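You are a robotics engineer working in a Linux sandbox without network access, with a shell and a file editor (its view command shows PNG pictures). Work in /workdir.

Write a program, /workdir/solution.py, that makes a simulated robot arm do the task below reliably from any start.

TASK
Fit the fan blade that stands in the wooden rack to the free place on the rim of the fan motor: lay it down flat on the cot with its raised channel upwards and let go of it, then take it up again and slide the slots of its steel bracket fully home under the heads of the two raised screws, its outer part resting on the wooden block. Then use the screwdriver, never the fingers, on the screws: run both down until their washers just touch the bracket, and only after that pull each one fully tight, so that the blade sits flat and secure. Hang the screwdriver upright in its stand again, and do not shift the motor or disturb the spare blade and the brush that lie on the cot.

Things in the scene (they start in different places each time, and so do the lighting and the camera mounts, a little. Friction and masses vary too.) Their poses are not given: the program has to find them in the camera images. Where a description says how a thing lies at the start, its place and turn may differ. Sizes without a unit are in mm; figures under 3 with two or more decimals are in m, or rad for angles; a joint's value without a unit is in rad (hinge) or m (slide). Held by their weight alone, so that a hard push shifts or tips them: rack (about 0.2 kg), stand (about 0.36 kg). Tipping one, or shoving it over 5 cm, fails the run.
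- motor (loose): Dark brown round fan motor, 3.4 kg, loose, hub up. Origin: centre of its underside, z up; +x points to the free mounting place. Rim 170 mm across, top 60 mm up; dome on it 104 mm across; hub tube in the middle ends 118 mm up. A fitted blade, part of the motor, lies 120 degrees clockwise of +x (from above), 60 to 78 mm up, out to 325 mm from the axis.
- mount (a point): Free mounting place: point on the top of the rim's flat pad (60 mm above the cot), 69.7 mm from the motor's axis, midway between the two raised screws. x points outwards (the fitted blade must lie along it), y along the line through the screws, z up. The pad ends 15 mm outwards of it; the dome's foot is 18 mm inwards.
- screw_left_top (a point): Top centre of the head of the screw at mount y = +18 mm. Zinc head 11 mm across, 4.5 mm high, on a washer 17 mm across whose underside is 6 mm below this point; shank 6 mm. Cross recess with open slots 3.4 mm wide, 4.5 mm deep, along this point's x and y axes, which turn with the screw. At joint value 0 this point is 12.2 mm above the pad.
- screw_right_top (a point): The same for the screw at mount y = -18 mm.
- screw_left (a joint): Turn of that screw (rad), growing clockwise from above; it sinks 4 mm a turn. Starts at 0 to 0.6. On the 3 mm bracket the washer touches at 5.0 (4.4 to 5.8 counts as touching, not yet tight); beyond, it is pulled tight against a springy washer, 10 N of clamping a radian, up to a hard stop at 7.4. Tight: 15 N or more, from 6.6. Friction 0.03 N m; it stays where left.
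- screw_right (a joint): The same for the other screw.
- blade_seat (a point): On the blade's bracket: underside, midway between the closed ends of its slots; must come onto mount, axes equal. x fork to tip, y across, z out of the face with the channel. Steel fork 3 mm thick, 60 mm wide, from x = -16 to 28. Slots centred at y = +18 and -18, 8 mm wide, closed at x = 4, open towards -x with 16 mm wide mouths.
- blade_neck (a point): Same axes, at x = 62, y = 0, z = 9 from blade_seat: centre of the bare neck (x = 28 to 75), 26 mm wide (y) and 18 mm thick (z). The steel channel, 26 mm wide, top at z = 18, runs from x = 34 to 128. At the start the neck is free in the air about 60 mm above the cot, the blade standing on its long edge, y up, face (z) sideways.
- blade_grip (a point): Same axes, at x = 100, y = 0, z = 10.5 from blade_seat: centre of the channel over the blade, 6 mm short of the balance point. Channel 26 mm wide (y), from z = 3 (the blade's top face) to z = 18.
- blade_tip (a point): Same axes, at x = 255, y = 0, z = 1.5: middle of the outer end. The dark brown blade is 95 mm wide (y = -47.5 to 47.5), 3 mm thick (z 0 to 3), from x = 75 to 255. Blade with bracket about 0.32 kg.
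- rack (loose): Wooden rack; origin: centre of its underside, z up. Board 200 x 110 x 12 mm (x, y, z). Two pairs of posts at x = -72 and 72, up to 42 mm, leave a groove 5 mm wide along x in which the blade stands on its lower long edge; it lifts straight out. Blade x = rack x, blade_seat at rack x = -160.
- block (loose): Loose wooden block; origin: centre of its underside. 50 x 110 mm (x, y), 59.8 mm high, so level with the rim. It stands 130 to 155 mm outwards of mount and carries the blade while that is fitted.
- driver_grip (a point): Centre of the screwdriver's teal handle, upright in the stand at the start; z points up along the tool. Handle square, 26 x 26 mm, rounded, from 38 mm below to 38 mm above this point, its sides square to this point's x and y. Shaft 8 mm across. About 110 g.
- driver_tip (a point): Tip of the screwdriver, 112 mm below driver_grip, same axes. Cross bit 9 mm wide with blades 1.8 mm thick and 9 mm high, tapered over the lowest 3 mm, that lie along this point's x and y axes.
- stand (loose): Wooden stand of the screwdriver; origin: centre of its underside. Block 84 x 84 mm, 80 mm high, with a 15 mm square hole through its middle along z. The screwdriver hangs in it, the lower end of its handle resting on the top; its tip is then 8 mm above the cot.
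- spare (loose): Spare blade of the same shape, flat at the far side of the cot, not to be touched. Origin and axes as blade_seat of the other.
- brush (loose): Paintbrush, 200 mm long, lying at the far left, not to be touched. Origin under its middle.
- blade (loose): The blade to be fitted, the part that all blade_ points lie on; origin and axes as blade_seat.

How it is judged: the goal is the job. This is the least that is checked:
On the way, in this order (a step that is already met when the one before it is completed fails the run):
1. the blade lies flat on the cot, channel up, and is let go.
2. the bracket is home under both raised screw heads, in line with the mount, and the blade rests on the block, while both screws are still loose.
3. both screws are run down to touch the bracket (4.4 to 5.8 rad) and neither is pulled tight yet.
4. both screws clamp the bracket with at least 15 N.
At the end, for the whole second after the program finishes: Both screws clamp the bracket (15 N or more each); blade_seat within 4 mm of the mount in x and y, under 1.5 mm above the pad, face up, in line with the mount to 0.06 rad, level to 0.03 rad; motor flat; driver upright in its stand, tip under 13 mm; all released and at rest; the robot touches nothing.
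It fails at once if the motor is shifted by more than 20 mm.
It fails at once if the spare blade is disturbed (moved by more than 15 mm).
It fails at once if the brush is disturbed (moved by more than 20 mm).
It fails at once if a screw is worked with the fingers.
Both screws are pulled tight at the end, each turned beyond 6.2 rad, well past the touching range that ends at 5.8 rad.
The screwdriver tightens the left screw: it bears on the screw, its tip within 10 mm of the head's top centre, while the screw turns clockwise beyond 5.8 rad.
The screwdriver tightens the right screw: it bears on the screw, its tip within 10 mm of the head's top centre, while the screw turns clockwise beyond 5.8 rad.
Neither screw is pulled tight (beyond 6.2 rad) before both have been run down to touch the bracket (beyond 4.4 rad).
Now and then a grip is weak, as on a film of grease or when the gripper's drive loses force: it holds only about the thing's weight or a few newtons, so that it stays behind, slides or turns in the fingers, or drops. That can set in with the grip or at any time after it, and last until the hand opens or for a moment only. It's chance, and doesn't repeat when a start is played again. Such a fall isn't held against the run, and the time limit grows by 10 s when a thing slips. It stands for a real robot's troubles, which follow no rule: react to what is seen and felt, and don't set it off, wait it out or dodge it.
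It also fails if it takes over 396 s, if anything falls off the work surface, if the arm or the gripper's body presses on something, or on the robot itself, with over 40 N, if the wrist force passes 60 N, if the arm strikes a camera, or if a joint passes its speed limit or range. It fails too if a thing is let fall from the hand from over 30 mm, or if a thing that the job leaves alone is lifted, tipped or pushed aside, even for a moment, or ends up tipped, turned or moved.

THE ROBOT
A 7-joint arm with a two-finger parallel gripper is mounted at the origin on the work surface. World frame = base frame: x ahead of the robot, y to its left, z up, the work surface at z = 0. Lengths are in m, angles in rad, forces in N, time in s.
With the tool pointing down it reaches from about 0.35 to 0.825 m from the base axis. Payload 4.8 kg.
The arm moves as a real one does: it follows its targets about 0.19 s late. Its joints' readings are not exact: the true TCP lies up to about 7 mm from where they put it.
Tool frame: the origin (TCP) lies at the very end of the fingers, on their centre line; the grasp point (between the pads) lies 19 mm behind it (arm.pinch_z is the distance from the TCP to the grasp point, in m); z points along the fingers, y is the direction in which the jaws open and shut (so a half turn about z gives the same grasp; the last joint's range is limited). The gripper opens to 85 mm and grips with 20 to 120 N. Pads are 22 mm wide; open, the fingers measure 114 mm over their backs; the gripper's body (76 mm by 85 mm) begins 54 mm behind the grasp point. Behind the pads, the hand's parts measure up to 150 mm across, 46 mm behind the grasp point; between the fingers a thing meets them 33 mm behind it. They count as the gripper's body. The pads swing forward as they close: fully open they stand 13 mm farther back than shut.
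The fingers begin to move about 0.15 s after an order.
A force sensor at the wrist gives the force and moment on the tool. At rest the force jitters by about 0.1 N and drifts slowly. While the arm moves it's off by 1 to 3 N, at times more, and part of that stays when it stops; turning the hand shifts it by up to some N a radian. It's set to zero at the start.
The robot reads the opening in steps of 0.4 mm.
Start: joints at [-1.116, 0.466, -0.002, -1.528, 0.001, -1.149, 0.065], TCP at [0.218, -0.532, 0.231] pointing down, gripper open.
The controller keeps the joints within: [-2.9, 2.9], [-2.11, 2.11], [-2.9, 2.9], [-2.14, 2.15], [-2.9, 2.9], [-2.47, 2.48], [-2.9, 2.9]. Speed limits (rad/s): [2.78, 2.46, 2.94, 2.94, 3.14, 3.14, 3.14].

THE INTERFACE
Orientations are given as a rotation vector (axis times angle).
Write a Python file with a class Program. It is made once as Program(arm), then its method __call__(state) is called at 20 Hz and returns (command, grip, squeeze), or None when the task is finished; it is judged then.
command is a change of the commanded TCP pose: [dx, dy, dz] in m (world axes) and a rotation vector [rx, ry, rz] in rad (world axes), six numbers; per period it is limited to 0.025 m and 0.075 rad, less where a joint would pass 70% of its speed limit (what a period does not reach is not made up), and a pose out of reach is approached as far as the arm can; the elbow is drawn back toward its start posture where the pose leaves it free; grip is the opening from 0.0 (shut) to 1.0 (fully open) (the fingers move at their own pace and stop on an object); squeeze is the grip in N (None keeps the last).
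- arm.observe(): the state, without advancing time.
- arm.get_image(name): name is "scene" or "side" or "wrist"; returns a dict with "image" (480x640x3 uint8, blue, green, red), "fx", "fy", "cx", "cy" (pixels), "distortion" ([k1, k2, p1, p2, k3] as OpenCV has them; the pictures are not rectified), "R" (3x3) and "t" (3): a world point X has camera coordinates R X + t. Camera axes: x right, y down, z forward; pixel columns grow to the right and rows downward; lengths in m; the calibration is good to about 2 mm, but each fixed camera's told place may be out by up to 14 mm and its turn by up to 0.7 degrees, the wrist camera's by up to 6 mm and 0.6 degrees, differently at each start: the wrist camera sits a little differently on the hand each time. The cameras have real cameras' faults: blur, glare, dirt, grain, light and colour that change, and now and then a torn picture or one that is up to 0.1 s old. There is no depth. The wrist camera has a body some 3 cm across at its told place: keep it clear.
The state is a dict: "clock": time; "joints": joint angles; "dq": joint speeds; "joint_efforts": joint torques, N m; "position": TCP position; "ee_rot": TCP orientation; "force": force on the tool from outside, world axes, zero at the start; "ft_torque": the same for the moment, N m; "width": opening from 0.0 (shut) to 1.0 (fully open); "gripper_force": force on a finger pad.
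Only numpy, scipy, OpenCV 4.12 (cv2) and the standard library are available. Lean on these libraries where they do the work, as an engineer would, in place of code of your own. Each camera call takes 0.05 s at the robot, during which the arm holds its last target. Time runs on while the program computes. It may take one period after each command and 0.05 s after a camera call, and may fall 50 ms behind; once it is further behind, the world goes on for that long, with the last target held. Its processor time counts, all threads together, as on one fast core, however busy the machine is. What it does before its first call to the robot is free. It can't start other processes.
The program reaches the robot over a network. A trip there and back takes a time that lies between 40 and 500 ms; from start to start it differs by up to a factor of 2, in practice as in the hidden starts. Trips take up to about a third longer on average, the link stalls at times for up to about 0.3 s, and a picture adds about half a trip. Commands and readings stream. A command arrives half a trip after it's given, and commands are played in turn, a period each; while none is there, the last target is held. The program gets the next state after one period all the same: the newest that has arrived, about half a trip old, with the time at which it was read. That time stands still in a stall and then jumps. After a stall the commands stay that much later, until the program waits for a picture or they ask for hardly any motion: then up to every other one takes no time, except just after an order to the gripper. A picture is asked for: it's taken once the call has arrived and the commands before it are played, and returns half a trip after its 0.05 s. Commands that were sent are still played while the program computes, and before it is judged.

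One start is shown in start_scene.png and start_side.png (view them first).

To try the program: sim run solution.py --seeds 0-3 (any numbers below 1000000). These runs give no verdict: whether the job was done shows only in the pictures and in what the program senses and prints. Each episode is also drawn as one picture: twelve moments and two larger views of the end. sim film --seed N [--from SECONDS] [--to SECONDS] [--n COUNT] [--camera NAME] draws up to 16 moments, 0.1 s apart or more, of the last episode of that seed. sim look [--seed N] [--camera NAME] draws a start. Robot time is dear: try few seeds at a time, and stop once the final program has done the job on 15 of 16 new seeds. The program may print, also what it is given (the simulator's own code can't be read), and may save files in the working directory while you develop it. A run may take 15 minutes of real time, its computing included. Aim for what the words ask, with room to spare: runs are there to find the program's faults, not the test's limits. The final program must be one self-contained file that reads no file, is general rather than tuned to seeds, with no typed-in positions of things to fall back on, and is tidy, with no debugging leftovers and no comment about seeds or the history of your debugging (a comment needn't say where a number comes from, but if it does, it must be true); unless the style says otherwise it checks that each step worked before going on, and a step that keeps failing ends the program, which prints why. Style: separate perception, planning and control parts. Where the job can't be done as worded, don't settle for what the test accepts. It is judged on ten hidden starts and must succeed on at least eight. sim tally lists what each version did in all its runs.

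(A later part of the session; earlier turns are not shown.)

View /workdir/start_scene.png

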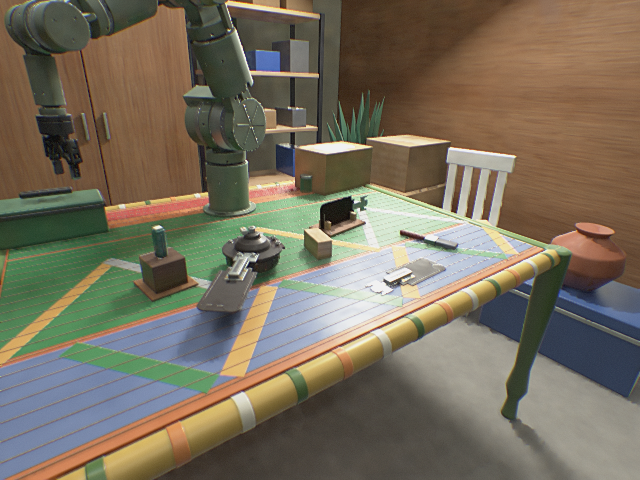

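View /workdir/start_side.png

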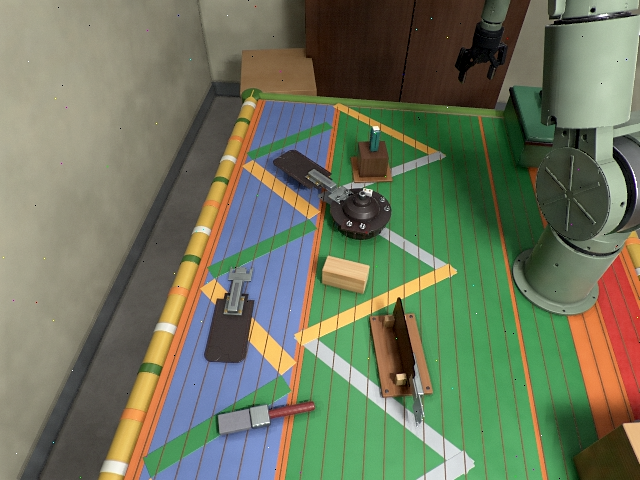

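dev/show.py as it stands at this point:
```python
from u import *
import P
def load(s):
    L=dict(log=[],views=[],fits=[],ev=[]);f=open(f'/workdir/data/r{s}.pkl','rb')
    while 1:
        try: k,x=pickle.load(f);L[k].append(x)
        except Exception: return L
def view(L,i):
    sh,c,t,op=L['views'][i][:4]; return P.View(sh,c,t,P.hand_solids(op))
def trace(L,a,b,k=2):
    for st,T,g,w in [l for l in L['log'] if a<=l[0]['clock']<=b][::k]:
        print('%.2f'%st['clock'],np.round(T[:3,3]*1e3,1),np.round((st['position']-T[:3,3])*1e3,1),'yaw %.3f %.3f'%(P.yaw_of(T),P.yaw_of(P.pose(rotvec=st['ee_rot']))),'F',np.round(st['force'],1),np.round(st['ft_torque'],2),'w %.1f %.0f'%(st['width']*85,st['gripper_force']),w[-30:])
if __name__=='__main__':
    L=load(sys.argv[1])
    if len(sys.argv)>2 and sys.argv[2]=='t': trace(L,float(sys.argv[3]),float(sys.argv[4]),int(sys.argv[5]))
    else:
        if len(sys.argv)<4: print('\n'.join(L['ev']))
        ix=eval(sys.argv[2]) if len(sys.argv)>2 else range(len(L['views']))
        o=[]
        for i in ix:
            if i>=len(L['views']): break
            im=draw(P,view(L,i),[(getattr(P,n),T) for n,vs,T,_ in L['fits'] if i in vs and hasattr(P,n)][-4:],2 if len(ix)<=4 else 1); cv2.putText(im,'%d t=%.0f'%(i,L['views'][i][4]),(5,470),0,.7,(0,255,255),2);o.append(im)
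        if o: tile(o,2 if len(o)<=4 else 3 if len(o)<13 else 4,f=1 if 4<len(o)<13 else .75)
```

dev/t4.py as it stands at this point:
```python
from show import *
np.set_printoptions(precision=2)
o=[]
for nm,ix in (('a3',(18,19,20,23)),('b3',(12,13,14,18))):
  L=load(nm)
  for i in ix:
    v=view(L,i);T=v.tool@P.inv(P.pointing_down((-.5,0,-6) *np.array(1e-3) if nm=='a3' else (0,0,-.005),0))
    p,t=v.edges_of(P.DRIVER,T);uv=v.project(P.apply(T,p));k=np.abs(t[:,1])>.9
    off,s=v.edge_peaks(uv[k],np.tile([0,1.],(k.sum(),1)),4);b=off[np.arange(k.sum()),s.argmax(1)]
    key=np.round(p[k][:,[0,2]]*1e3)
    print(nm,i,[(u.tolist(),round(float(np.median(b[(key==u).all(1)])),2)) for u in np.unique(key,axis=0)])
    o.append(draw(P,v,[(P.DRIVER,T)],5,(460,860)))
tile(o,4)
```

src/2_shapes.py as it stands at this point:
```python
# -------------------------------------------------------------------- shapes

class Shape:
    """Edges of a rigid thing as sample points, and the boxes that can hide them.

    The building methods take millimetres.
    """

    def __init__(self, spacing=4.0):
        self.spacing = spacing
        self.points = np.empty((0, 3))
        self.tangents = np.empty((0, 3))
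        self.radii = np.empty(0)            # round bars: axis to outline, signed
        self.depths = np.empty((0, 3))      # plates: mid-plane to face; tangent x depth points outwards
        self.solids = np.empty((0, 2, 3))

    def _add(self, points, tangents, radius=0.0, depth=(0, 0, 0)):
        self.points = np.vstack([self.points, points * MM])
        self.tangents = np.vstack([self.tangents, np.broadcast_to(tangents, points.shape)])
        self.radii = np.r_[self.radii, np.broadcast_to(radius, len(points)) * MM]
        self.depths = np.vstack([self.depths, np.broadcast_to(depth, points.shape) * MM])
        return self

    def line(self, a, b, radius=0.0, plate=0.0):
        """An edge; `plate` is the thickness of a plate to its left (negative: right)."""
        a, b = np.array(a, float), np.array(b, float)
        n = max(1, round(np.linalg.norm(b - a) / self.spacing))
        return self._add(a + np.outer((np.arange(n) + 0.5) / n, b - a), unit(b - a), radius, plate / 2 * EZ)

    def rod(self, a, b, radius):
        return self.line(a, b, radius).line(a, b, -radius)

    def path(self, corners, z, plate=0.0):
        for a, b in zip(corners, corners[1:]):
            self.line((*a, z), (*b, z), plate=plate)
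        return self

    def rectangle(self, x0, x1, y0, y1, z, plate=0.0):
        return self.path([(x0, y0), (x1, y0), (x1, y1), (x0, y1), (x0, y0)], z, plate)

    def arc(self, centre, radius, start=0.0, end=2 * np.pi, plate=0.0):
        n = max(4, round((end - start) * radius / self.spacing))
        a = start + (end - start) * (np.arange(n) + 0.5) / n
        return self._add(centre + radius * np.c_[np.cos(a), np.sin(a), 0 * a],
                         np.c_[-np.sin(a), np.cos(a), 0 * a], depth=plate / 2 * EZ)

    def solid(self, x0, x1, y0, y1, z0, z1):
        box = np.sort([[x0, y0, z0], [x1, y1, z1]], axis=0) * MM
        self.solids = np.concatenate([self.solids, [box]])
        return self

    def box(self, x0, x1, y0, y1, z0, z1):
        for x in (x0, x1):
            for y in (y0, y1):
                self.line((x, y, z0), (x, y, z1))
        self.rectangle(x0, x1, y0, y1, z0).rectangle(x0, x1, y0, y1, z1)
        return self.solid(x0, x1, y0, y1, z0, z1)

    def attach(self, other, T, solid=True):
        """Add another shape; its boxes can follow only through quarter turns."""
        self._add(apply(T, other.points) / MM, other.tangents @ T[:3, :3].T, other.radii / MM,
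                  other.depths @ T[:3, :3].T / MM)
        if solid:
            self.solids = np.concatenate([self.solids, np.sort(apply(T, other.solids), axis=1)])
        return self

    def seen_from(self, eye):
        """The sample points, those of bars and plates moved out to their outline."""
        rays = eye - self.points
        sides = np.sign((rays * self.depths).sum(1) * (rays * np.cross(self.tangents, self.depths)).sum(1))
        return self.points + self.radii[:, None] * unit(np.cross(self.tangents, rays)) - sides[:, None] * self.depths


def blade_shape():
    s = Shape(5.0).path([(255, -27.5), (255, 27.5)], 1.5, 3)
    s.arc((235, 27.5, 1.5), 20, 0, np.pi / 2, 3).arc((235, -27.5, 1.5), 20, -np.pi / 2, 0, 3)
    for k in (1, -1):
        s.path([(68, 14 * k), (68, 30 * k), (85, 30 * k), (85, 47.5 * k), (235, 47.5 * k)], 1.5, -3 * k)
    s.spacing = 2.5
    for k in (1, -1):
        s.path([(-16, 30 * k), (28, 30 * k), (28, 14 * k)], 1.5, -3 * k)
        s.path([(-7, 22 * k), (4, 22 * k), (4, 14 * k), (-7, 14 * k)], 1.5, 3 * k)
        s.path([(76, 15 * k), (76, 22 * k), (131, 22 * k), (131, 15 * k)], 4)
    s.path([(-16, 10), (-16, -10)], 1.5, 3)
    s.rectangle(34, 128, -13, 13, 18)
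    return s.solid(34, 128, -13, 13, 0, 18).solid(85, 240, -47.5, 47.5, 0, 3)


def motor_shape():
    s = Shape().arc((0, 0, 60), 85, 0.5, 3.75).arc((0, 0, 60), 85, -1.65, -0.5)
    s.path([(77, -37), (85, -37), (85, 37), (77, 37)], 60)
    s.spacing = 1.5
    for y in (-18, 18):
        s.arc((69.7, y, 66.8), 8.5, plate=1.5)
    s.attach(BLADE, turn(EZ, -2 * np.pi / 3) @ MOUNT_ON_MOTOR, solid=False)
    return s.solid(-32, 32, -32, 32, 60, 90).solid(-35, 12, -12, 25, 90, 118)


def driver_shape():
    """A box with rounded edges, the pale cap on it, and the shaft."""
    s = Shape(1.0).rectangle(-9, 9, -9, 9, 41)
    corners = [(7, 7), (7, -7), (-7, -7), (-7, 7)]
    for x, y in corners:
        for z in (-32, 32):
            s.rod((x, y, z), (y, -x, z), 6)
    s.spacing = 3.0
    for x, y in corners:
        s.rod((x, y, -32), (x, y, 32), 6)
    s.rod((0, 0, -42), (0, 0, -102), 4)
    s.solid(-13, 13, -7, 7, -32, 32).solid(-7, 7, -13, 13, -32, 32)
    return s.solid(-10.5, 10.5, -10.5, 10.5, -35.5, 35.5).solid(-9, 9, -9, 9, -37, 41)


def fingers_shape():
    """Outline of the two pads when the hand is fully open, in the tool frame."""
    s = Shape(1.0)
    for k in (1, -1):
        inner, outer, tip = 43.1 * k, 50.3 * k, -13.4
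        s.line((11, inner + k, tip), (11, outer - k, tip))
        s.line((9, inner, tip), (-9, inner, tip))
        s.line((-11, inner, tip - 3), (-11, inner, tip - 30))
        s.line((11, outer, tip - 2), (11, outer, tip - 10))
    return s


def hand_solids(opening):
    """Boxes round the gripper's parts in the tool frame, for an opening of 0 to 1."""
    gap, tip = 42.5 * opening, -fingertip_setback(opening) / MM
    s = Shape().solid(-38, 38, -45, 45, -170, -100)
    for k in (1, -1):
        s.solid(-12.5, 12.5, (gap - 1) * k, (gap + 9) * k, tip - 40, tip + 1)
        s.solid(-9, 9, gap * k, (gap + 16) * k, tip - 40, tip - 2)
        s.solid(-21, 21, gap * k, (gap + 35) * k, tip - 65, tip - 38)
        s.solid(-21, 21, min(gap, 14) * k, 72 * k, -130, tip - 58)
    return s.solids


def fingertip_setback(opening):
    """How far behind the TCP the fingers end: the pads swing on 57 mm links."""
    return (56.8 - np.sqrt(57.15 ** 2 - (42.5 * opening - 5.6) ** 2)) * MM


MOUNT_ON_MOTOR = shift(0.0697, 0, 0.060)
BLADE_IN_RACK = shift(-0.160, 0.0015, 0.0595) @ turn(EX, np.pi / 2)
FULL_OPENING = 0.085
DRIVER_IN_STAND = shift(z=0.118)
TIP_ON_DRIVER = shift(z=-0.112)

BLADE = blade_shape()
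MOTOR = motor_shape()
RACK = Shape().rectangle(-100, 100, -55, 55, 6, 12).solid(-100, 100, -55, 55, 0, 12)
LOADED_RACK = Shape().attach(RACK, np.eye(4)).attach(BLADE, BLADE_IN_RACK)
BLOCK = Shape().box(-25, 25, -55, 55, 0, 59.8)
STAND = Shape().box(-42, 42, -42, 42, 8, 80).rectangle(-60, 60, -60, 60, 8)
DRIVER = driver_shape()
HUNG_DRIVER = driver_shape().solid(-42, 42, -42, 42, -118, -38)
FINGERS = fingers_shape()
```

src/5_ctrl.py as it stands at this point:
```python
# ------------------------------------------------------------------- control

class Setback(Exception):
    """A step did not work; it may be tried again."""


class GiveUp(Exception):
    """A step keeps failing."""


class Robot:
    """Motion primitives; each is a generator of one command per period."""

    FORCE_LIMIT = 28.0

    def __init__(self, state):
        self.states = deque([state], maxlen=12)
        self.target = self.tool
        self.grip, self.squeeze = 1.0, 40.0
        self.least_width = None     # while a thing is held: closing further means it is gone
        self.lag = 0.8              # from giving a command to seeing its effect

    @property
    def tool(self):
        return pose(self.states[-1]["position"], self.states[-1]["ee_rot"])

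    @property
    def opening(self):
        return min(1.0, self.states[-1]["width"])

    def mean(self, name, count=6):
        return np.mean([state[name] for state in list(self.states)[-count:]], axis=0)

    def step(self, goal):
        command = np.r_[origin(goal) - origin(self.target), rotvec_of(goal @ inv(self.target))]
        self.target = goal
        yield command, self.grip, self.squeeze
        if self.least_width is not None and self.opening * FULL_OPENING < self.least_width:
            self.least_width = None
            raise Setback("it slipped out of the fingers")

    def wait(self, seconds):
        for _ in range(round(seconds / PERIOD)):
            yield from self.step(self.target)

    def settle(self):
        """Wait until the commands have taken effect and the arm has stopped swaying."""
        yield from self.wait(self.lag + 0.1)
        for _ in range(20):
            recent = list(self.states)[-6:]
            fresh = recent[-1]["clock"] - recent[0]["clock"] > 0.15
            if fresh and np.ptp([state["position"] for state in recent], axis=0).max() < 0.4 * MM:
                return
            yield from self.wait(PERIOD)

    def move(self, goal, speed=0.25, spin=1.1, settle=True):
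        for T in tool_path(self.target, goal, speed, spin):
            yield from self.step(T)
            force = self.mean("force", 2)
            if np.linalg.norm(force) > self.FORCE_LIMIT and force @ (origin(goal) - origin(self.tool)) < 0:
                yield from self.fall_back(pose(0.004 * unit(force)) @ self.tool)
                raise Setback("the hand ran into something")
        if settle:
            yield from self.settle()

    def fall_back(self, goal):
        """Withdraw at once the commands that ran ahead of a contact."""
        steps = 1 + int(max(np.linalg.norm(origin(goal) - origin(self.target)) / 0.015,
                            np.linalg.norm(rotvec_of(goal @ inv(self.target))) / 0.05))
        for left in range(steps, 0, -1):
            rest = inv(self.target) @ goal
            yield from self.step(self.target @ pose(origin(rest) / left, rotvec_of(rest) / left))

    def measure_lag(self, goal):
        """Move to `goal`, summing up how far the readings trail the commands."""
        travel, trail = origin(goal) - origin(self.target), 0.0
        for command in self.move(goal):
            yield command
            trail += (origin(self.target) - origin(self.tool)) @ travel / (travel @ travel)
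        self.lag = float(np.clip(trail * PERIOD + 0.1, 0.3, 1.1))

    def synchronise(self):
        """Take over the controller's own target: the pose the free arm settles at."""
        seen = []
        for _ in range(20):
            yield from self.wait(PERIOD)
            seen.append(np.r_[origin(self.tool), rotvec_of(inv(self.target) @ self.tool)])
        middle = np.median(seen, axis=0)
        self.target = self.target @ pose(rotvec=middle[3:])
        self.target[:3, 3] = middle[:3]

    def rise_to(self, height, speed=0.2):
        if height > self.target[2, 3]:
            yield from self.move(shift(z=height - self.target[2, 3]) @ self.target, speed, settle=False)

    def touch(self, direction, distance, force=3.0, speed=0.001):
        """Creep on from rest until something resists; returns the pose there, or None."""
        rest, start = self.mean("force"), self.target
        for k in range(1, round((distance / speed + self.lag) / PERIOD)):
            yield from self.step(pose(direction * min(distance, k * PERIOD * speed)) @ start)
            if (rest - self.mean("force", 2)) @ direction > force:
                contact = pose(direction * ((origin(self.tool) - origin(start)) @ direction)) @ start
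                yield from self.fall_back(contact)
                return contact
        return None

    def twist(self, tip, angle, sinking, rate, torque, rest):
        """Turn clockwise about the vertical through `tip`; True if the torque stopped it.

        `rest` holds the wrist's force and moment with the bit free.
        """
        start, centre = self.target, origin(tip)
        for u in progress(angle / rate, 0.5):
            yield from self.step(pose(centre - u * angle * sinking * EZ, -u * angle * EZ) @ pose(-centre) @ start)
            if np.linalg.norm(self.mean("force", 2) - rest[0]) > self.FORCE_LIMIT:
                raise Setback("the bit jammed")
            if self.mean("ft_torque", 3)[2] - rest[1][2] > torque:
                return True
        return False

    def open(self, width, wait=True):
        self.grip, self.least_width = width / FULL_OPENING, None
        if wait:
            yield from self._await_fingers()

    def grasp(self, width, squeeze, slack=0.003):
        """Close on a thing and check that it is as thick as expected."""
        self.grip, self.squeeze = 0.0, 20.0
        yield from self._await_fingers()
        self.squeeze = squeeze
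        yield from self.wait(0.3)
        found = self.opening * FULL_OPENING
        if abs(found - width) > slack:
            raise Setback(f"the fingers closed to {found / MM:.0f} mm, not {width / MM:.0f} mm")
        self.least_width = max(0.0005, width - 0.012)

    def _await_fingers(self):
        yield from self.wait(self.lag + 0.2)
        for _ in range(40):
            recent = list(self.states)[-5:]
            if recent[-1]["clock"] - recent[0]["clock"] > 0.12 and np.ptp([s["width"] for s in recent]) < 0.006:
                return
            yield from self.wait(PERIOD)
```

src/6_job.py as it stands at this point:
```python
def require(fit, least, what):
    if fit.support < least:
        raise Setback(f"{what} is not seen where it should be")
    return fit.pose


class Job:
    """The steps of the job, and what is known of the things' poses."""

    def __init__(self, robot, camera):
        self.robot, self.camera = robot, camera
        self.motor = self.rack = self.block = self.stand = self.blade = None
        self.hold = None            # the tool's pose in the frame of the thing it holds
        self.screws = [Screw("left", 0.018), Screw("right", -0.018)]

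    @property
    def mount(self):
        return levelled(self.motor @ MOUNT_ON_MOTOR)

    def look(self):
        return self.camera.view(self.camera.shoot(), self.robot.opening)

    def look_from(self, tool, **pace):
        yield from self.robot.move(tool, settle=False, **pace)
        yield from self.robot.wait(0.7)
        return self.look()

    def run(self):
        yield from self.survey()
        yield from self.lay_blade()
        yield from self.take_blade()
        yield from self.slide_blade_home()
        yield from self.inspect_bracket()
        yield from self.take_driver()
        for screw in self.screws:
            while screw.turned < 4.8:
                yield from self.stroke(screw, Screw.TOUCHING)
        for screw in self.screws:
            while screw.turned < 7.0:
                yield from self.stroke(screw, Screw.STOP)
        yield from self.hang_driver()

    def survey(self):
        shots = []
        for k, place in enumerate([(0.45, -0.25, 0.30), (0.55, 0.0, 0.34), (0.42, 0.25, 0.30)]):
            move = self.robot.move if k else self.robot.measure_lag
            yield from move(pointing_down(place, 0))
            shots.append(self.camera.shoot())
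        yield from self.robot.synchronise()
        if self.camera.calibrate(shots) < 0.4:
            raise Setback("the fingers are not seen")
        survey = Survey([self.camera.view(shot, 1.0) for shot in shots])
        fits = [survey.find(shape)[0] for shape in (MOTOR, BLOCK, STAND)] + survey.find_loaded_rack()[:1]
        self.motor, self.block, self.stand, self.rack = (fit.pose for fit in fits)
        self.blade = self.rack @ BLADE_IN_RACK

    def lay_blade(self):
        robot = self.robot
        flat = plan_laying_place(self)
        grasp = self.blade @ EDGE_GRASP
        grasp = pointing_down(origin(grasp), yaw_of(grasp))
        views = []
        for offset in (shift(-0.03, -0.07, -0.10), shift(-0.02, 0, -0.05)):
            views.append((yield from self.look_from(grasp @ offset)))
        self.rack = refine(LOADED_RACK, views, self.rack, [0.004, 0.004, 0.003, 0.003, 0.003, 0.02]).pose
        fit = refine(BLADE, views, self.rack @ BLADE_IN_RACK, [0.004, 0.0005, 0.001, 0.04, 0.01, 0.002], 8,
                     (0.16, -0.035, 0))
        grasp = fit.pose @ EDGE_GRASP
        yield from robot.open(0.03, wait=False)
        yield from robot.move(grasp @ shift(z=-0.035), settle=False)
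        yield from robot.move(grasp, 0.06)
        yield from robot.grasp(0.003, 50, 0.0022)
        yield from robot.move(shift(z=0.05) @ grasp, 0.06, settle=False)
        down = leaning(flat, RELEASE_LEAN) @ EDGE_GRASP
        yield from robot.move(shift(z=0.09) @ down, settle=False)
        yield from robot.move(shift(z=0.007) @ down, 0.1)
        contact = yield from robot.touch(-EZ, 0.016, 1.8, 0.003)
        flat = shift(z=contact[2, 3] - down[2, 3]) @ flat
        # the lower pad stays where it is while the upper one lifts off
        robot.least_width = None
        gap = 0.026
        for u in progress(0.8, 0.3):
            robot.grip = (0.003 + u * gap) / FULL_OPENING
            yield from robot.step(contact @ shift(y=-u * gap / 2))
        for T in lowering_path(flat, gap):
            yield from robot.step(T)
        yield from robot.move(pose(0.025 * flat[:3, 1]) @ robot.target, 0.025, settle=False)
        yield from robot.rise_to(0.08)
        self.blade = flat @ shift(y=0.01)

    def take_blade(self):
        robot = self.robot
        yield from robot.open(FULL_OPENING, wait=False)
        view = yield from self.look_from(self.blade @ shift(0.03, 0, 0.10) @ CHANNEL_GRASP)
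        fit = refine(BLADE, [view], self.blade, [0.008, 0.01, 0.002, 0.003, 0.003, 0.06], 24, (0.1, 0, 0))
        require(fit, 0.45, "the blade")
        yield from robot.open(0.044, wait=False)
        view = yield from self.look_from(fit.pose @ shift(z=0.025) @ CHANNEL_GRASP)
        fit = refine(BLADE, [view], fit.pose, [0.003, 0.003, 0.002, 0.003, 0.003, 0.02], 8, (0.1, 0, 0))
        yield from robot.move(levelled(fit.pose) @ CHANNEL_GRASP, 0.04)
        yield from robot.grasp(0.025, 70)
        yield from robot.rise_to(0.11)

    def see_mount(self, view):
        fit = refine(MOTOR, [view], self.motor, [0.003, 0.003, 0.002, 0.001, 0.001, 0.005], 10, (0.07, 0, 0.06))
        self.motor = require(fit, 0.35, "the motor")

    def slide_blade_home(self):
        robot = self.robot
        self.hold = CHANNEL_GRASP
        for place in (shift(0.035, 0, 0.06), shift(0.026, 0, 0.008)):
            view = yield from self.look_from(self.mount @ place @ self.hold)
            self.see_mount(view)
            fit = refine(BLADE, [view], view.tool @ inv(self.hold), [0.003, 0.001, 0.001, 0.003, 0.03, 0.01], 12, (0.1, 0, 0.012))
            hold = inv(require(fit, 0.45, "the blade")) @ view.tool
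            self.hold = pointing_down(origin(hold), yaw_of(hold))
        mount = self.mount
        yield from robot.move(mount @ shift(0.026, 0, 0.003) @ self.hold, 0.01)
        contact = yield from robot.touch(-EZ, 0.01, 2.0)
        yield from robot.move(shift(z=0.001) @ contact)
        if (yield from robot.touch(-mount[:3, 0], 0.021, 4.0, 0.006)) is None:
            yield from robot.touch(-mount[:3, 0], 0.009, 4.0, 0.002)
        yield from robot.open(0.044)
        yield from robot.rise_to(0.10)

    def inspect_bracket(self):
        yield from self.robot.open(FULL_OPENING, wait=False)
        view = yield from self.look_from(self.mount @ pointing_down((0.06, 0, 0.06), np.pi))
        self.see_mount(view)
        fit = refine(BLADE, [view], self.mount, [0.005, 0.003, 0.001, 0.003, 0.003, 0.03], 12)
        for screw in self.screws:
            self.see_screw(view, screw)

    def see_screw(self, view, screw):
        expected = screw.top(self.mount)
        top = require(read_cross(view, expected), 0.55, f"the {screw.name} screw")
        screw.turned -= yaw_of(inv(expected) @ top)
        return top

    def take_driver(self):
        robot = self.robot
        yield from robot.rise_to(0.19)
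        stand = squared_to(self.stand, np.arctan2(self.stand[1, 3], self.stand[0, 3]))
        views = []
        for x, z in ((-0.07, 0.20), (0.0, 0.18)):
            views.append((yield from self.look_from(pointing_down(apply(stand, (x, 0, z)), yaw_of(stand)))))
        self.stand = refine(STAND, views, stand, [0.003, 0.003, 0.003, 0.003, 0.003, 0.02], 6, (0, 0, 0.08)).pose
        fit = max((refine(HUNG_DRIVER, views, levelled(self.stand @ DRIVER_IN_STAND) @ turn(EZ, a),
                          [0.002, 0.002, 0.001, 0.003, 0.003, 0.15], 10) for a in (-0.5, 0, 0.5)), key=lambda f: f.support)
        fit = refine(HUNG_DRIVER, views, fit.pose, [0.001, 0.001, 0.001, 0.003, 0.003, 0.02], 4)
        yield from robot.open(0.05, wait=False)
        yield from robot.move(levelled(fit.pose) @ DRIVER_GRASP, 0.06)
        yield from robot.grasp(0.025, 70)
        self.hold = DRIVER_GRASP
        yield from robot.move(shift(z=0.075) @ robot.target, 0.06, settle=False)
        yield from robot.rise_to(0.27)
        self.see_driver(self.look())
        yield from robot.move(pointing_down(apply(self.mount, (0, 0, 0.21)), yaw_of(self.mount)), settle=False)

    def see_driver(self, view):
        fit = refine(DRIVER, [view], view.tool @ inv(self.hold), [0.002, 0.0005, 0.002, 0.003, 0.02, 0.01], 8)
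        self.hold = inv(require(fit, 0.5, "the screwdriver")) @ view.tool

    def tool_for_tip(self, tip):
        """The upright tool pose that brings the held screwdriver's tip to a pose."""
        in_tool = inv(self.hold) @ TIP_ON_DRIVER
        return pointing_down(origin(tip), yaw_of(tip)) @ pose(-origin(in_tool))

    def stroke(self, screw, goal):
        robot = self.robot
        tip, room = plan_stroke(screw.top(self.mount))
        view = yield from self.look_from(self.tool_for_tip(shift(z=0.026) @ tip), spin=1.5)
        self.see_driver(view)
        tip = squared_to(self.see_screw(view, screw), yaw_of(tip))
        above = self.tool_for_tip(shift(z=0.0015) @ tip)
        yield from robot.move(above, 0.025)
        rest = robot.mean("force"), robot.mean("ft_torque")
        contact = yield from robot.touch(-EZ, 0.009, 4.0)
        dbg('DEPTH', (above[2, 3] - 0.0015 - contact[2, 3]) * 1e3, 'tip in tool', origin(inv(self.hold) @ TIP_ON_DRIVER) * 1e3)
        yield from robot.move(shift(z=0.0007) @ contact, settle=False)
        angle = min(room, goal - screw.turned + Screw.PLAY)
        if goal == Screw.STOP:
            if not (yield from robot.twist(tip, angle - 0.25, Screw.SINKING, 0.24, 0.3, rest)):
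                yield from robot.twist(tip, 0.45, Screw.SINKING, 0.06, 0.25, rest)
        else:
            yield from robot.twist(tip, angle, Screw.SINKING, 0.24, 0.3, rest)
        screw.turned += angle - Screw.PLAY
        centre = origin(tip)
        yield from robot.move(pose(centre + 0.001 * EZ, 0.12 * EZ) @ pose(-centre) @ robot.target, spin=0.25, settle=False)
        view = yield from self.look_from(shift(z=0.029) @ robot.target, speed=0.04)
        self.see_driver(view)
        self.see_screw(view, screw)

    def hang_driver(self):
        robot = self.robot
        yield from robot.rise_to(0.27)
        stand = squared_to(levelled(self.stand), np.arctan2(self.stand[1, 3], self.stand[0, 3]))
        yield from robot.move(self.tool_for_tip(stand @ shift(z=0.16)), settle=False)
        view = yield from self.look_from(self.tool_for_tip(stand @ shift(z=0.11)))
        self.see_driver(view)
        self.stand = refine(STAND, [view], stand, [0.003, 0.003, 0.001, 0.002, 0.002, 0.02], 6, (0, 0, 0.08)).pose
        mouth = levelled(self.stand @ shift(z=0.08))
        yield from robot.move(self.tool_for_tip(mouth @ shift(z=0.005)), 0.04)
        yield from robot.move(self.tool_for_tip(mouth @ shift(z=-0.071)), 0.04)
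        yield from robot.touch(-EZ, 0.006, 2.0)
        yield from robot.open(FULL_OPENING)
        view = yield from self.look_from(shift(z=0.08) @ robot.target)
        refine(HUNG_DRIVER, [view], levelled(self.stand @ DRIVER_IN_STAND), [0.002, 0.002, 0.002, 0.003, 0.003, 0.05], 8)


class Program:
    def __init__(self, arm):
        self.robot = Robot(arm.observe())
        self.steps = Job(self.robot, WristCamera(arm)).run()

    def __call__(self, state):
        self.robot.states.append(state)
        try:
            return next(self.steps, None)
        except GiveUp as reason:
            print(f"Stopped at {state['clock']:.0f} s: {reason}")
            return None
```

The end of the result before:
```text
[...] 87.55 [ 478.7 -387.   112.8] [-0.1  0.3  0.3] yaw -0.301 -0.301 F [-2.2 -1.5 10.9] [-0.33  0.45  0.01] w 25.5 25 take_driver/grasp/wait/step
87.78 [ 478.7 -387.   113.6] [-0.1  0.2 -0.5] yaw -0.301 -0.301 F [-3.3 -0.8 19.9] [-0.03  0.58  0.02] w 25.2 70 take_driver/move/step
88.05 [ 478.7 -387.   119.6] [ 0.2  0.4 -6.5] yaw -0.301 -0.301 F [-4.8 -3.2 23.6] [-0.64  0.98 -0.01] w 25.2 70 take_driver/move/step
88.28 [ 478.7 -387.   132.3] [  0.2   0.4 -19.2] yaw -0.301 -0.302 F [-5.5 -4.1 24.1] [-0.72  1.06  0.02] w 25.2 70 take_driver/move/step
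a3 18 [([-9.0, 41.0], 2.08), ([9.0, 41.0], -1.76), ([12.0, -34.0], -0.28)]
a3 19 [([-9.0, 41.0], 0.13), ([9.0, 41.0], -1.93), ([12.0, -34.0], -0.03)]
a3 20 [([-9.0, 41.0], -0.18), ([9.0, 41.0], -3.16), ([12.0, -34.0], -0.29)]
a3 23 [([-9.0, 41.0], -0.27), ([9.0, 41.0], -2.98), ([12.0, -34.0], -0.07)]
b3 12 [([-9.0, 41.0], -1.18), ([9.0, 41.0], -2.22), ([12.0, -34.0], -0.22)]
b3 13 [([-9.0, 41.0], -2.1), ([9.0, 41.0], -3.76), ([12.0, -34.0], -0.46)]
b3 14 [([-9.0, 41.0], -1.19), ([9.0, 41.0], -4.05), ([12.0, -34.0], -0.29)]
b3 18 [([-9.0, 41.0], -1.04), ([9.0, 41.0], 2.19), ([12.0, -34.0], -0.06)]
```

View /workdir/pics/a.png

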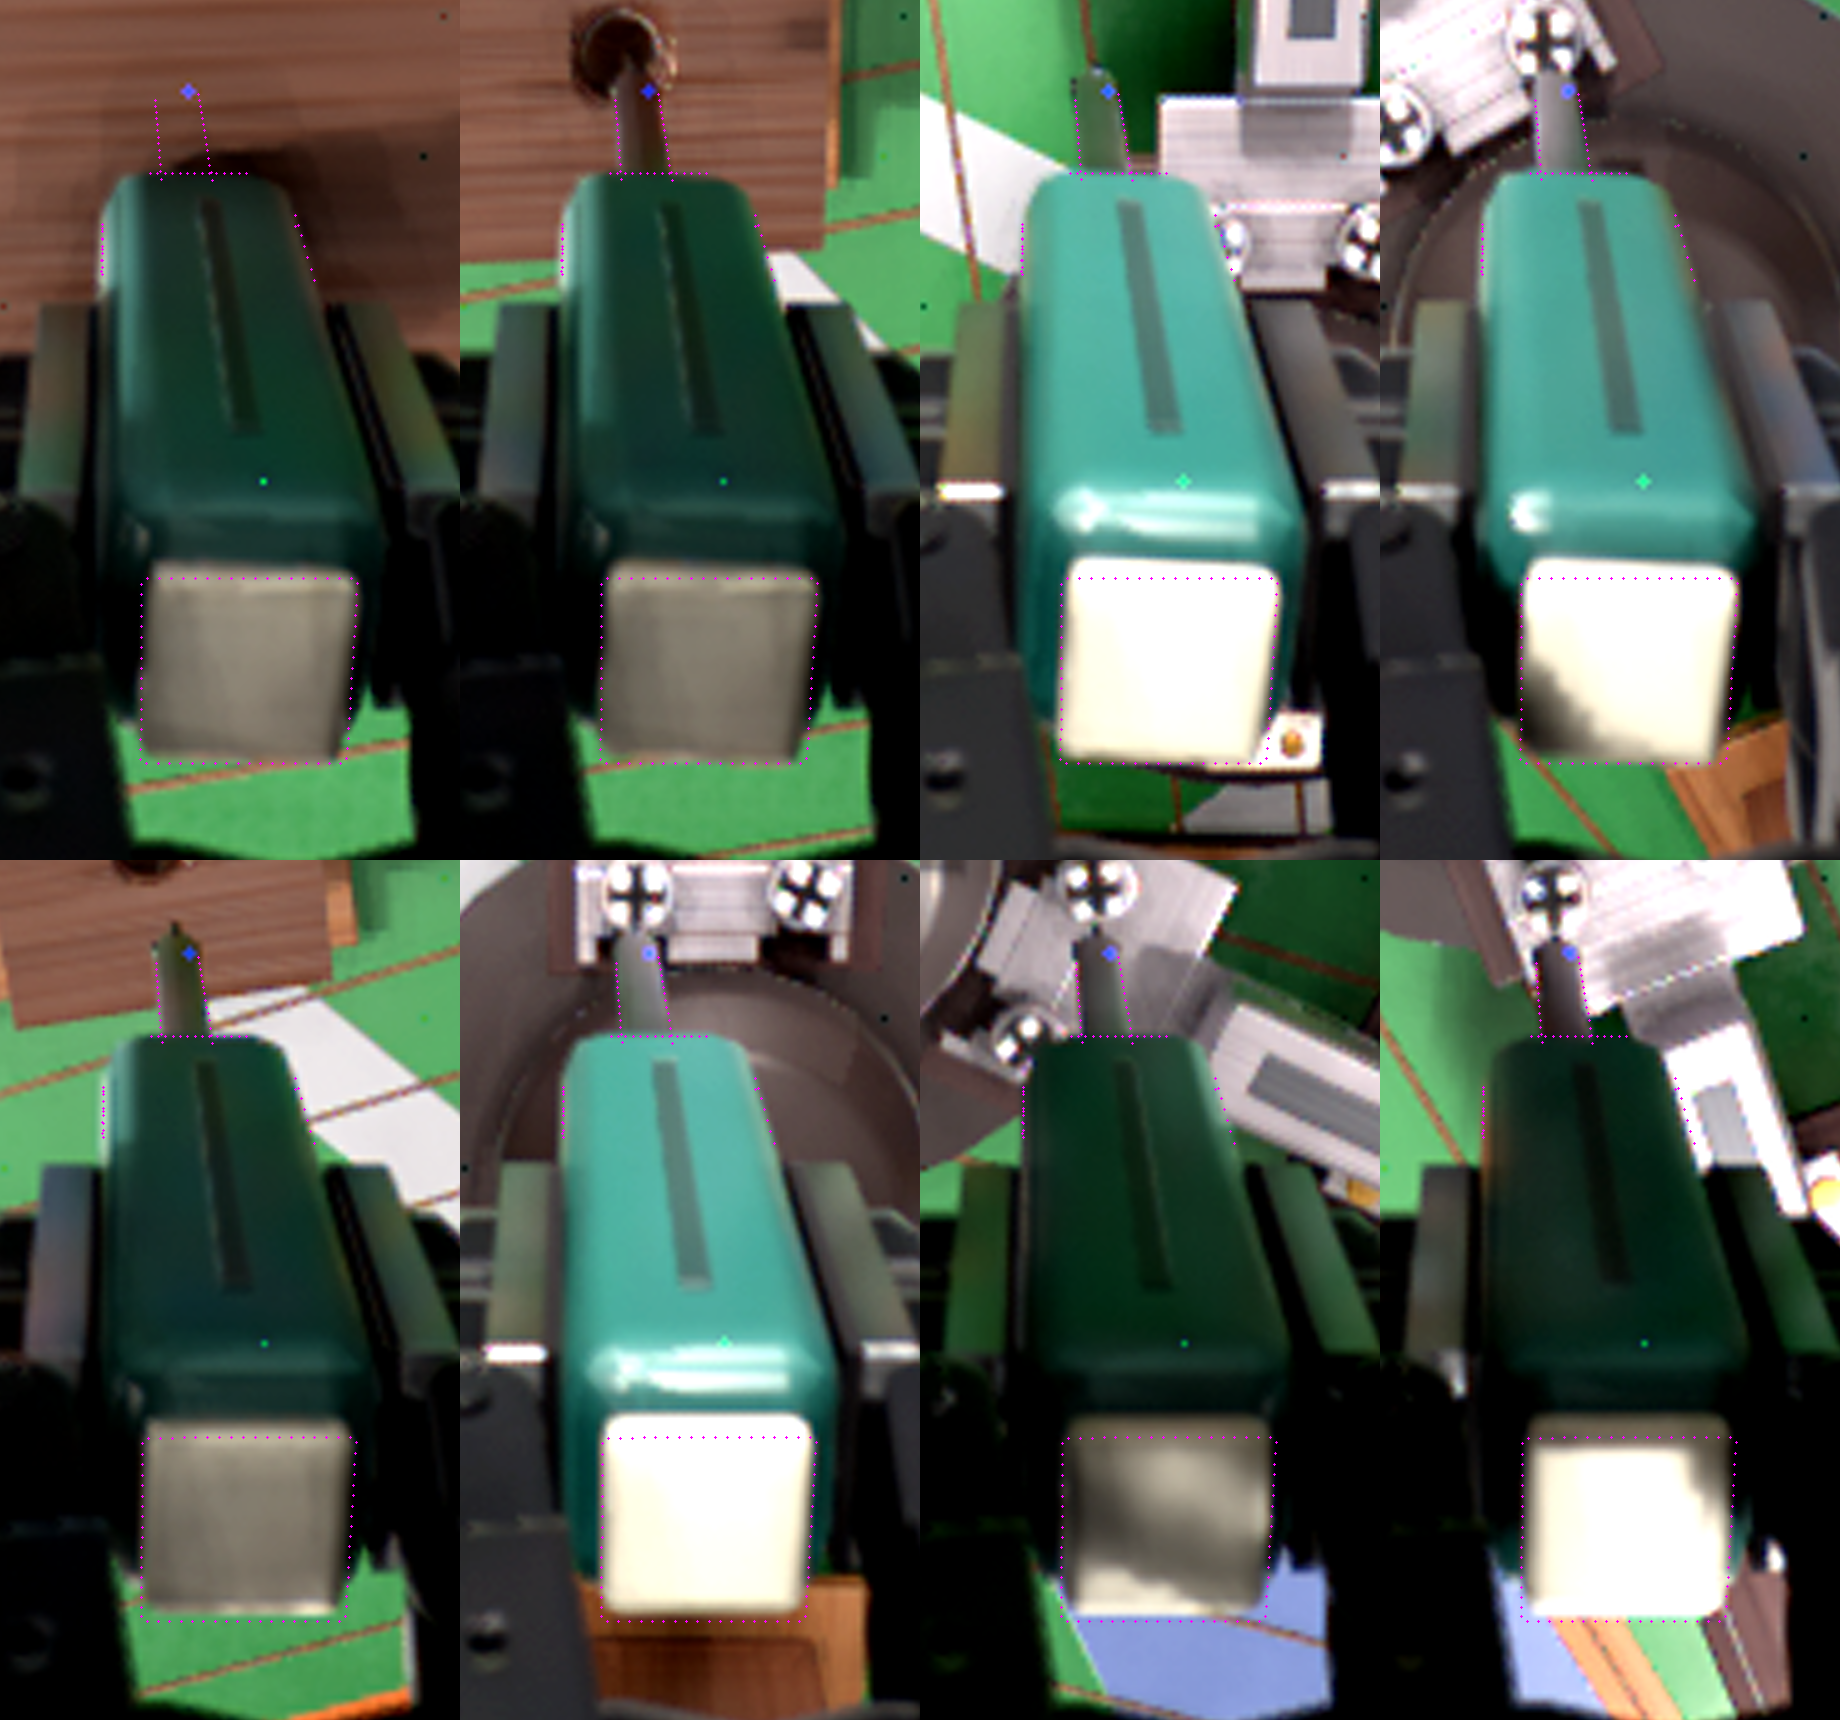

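```bash
cd /workdir; python3 - <<'E'
s=open('src/2_shapes.py').read()
s=s.replace('''    """A box with rounded edges, the pale cap on it, and the shaft."""
    s = Shape(1.0).rectangle(-9, 9, -9, 9, 41)
''','''    """A box with rounded edges, a dark stripe down each side, a pale cap, and the shaft."""
    s = Shape(2.0).rectangle(-8.8, 8.8, -8.8, 8.8, 39.2, 2.4)
    stripe = Shape(4.0).rectangle(-26, 26, -1.5, 1.5, 13.3)
    for k in range(4):
        s.attach(stripe, turn(EZ, k * np.pi / 2) @ turn(EY, np.pi / 2))
    s.spacing = 0.7
''')
open('src/2_shapes.py','w').write(s)

s=open('src/5_ctrl.py').read()
a=s.index('    def twist');b=s.index('    def open(')
s=s[:a]+'''    def turn_about(self, axis_point, angle, travel=(0, 0, 0)):
        """One period's turn about a vertical line, with a small shift."""
        yield from self.step(pose(axis_point + travel, angle * EZ) @ pose(-axis_point) @ self.target)

    def yielding(self, press):
        """The shift for one period that keeps a downward force and gives way sideways."""
        force = self.load()
        sideways = unit(force[:2]) * np.clip(0.15 * (np.linalg.norm(force[:2]) - 1.2), 0, 1.0)
        upwards = 0.07 * min(force[2] - press, 0) + 0.1 * max(force[2] - press - 8, 0)
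        return np.r_[sideways, np.clip(upwards, -0.8, 1.5)] * MM * PERIOD

'''+s[b:]
s=s.replace('''    def step(self, goal):''','''    def tare(self):
        """Note the wrist's reading while nothing is touched."""
        self.free_force, self.free_torque = self.mean("force", 8), self.mean("ft_torque", 8)[2]
        self.free_yaw = yaw_of(self.tool)
        self.free_readings.append((np.exp(1j * self.free_yaw), self.free_force @ [1, 1j, 0]))
        headings, forces = (np.array(self.free_readings) - np.mean(self.free_readings, axis=0)).T
        self.turning_bias = np.vdot(headings, forces) / (np.vdot(headings, headings) + 0.3)

    def load(self, count=3):
        """Force since the last tare, less the part of the sensor's error that turns with the hand."""
        drift = self.turning_bias * (np.exp(1j * yaw_of(self.tool)) - np.exp(1j * self.free_yaw))
        return self.mean("force", count) - self.free_force - [drift.real, drift.imag, 0]

    def torque(self):
        return self.mean("ft_torque", 3)[2] - self.free_torque

    def step(self, goal):''')
s=s.replace("seeing its effect\n","seeing its effect\n        self.free_readings = deque(maxlen=12)\n        self.tare()\n")
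s=s.replace('''        """Creep on from rest until''','''        """Creep on until''').replace('rest, start = self.mean("force"), self.target','start = self.target').replace('(rest - self.mean("force", 2)) @ direction','-self.load(2) @ direction')
open('src/5_ctrl.py','w').write(s)

s=open('src/6_job.py').read()
s=s.replace('''        yield from self.robot.wait(0.7)
        return self.look()''','''        yield from self.robot.wait(0.7)
        self.robot.tare()
        return self.look()''')
s=s.replace('''        yield from robot.move(shift(z=0.007) @ down, 0.1)
''','''        yield from robot.move(shift(z=0.007) @ down, 0.1)
        robot.tare()
''')
s=s.replace('''        screw.turned -= yaw_of(inv(expected) @ top)
''','''        screw.turned -= yaw_of(inv(expected) @ top)
        self.motor = pose(origin(top) - origin(expected)) @ self.motor
''')
s=s.replace("        self.hold = DRIVER_GRASP\n","        self.hold = pointing_down(origin(inv(fit.pose) @ robot.tool) * [1, 0, 1], 0)\n")
s=s.replace('''        self.see_driver(self.look())
''','')
a=s.index('    def see_driver');b=s.index('    def tool_for_tip')
s=s[:a]+'''    def see_driver(self, view):
        """Update the screwdriver's pose in the hand; it is taken to be still unless it plainly moved."""
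        guess = view.tool @ inv(self.hold)
        still = refine(DRIVER, [view], guess, [0.0001, 0.0001, 0.00005, 0.001, 0.0005, 0.001], 3)
        moved = refine(DRIVER, [view], guess, [0.002, 0.0005, 0.005, 0.003, 0.05, 0.01], 24, (0, 0, 0.013))
        fit = moved if moved.support > still.support + 0.08 else still
        self.hold = inv(require(fit, 0.45, "the screwdriver")) @ view.tool

'''+s[b:]
a=s.index('    def stroke');b=s.index('    def hang_driver')
s=s[:a]+'''    def stroke(self, screw, goal):
        """Seat the bit, turn the screw towards `goal` as far as the wrist allows, and read it."""
        robot = self.robot
        tip, room = plan_stroke(screw.top(self.mount))
        view = yield from self.look_from(self.tool_for_tip(shift(z=0.026) @ tip), spin=1.5)
        self.see_driver(view)
        tip = squared_to(self.see_screw(view, screw), yaw_of(tip))
        yield from robot.move(self.tool_for_tip(shift(z=0.005) @ tip), 0.02, settle=False)
        contact = yield from robot.touch(-EZ, 0.008, 5.0, 0.002)
        if contact is not None and self.depth_in(screw) < 0.0015:
            raise Setback(f"the bit missed the cross of the {screw.name} screw")
        yield from self.turn_screw(screw, goal, room)
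        view = yield from self.look_from(shift(z=0.03) @ robot.target, speed=0.06)
        self.see_driver(view)
        self.see_screw(view, screw)

    def tip_at(self, tool):
        return origin(tool @ inv(self.hold) @ TIP_ON_DRIVER)

    def depth_in(self, screw):
        return screw.top(self.mount)[2, 3] - self.tip_at(self.robot.tool)[2]

    def turn_screw(self, screw, goal, room):
        """Turn at a steady pace, pressing the bit into the cross and following its pull."""
        robot, before = self.robot, screw.turned
        angle = min(room, goal - before + Screw.PLAY + (0.15 if goal == Screw.STOP else 0))
        swept, yaw = 0.0, yaw_of(robot.tool)
        for part in np.diff(progress(angle / 0.25, 0.5), prepend=0):
            press = np.interp(screw.turned, (Screw.TOUCHING, 5.6, Screw.STOP), (7, 14, 18))
            travel = robot.yielding(press) - part * angle * Screw.SINKING * EZ
            yield from robot.turn_about(self.tip_at(robot.target), -part * angle, travel)
            swept, yaw = swept + wrap(yaw - yaw_of(robot.tool)), yaw_of(robot.tool)
            screw.turned = np.clip(before + swept - Screw.PLAY, before, Screw.STOP)
            if robot.torque() > 0.55 or np.linalg.norm(robot.load()) > 38 or self.depth_in(screw) < 0.0012:
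                dbg('BREAK', robot.torque(), robot.load(), self.depth_in(screw))
                break
        else:
            screw.turned = min(before + angle - Screw.PLAY, Screw.STOP)
        dbg('END depth', self.depth_in(screw) * 1e3, 'torque', robot.torque(), 'tip', origin(inv(self.hold) @ TIP_ON_DRIVER) * 1e3)
        for _ in range(int(np.clip(robot.torque() / 0.03, 0, 8))):
            yield from robot.turn_about(self.tip_at(robot.target), 0.02, 0.0003 * EZ)

'''+s[b:]
open('src/6_job.py','w').write(s)
E
cat src/[1-9]*.py > dev/P.py; cd dev; cat > t4.py <<'E'
from show import *
np.set_printoptions(precision=2)
o=[]
for nm,ix in (('a3',(18,19,20,23)),('b3',(12,13,14,15,16,18,20,22))):
  L=load(nm)
  for i in ix:
    v=view(L,i);T=v.tool@P.inv(P.pointing_down((-.5,0,-6) *np.array(1e-3) if nm=='a3' else (-.0002,0,-.0047),0))
    r=[]
    for sp,rc in (([0.0001, 0.0001, 0.00005, 0.001, 0.0005, 0.001],3),([0.002, 0.0005, 0.005, 0.003, 0.05, 0.01],24)):
        f=P.refine(P.DRIVER,[v],T,sp,rc);r+=[round(f.support,2),P.origin(P.inv(v.tool)@f.pose@P.TIP_ON_DRIVER)*1e3]
    print(nm,i,*r)
    o.append(draw(P,v,[(P.DRIVER,T)],5,(460,860)))
tile(o[2:6],4)
E
python3 t4.py
```

View /workdir/pics/a.png

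```text
a3 18 0.5 [  0.5  -0.  106. ] 0.54 [  6.8   -0.26 105.35]
a3 19 0.63 [  0.49   0.01 106.  ] 0.7 [  1.64  -0.11 104.9 ]
a3 20 0.64 [  0.5    0.02 106.  ] 0.72 [  1.31  -0.   106.03]
a3 23 0.61 [  0.5   -0.05 106.  ] 0.73 [ -5.67  -0.03 106.78]
b3 12 0.67 [  0.18  -0.01 107.3 ] 0.76 [  1.13   0.32 108.29]
b3 13 0.84 [  0.18  -0.05 107.3 ] 0.89 [  0.8   -0.22 106.59]
b3 14 0.76 [  0.17  -0.05 107.3 ] 0.82 [  0.47  -0.21 106.71]
b3 15 0.76 [  0.18  -0.05 107.3 ] 0.82 [  0.87  -0.24 106.64]
b3 16 0.8 [  0.18  -0.06 107.3 ] 0.86 [  0.85  -0.25 106.9 ]
b3 18 0.77 [  0.15  -0.02 107.29] 0.82 [ -0.32  -0.02 107.92]
b3 20 0.61 [  0.16  -0.01 107.3 ] 0.7 [ -0.04  -0.05 107.95]
b3 22 0.85 [  0.15  -0.01 107.29] 0.88 [ -0.2    0.04 107.51]
```

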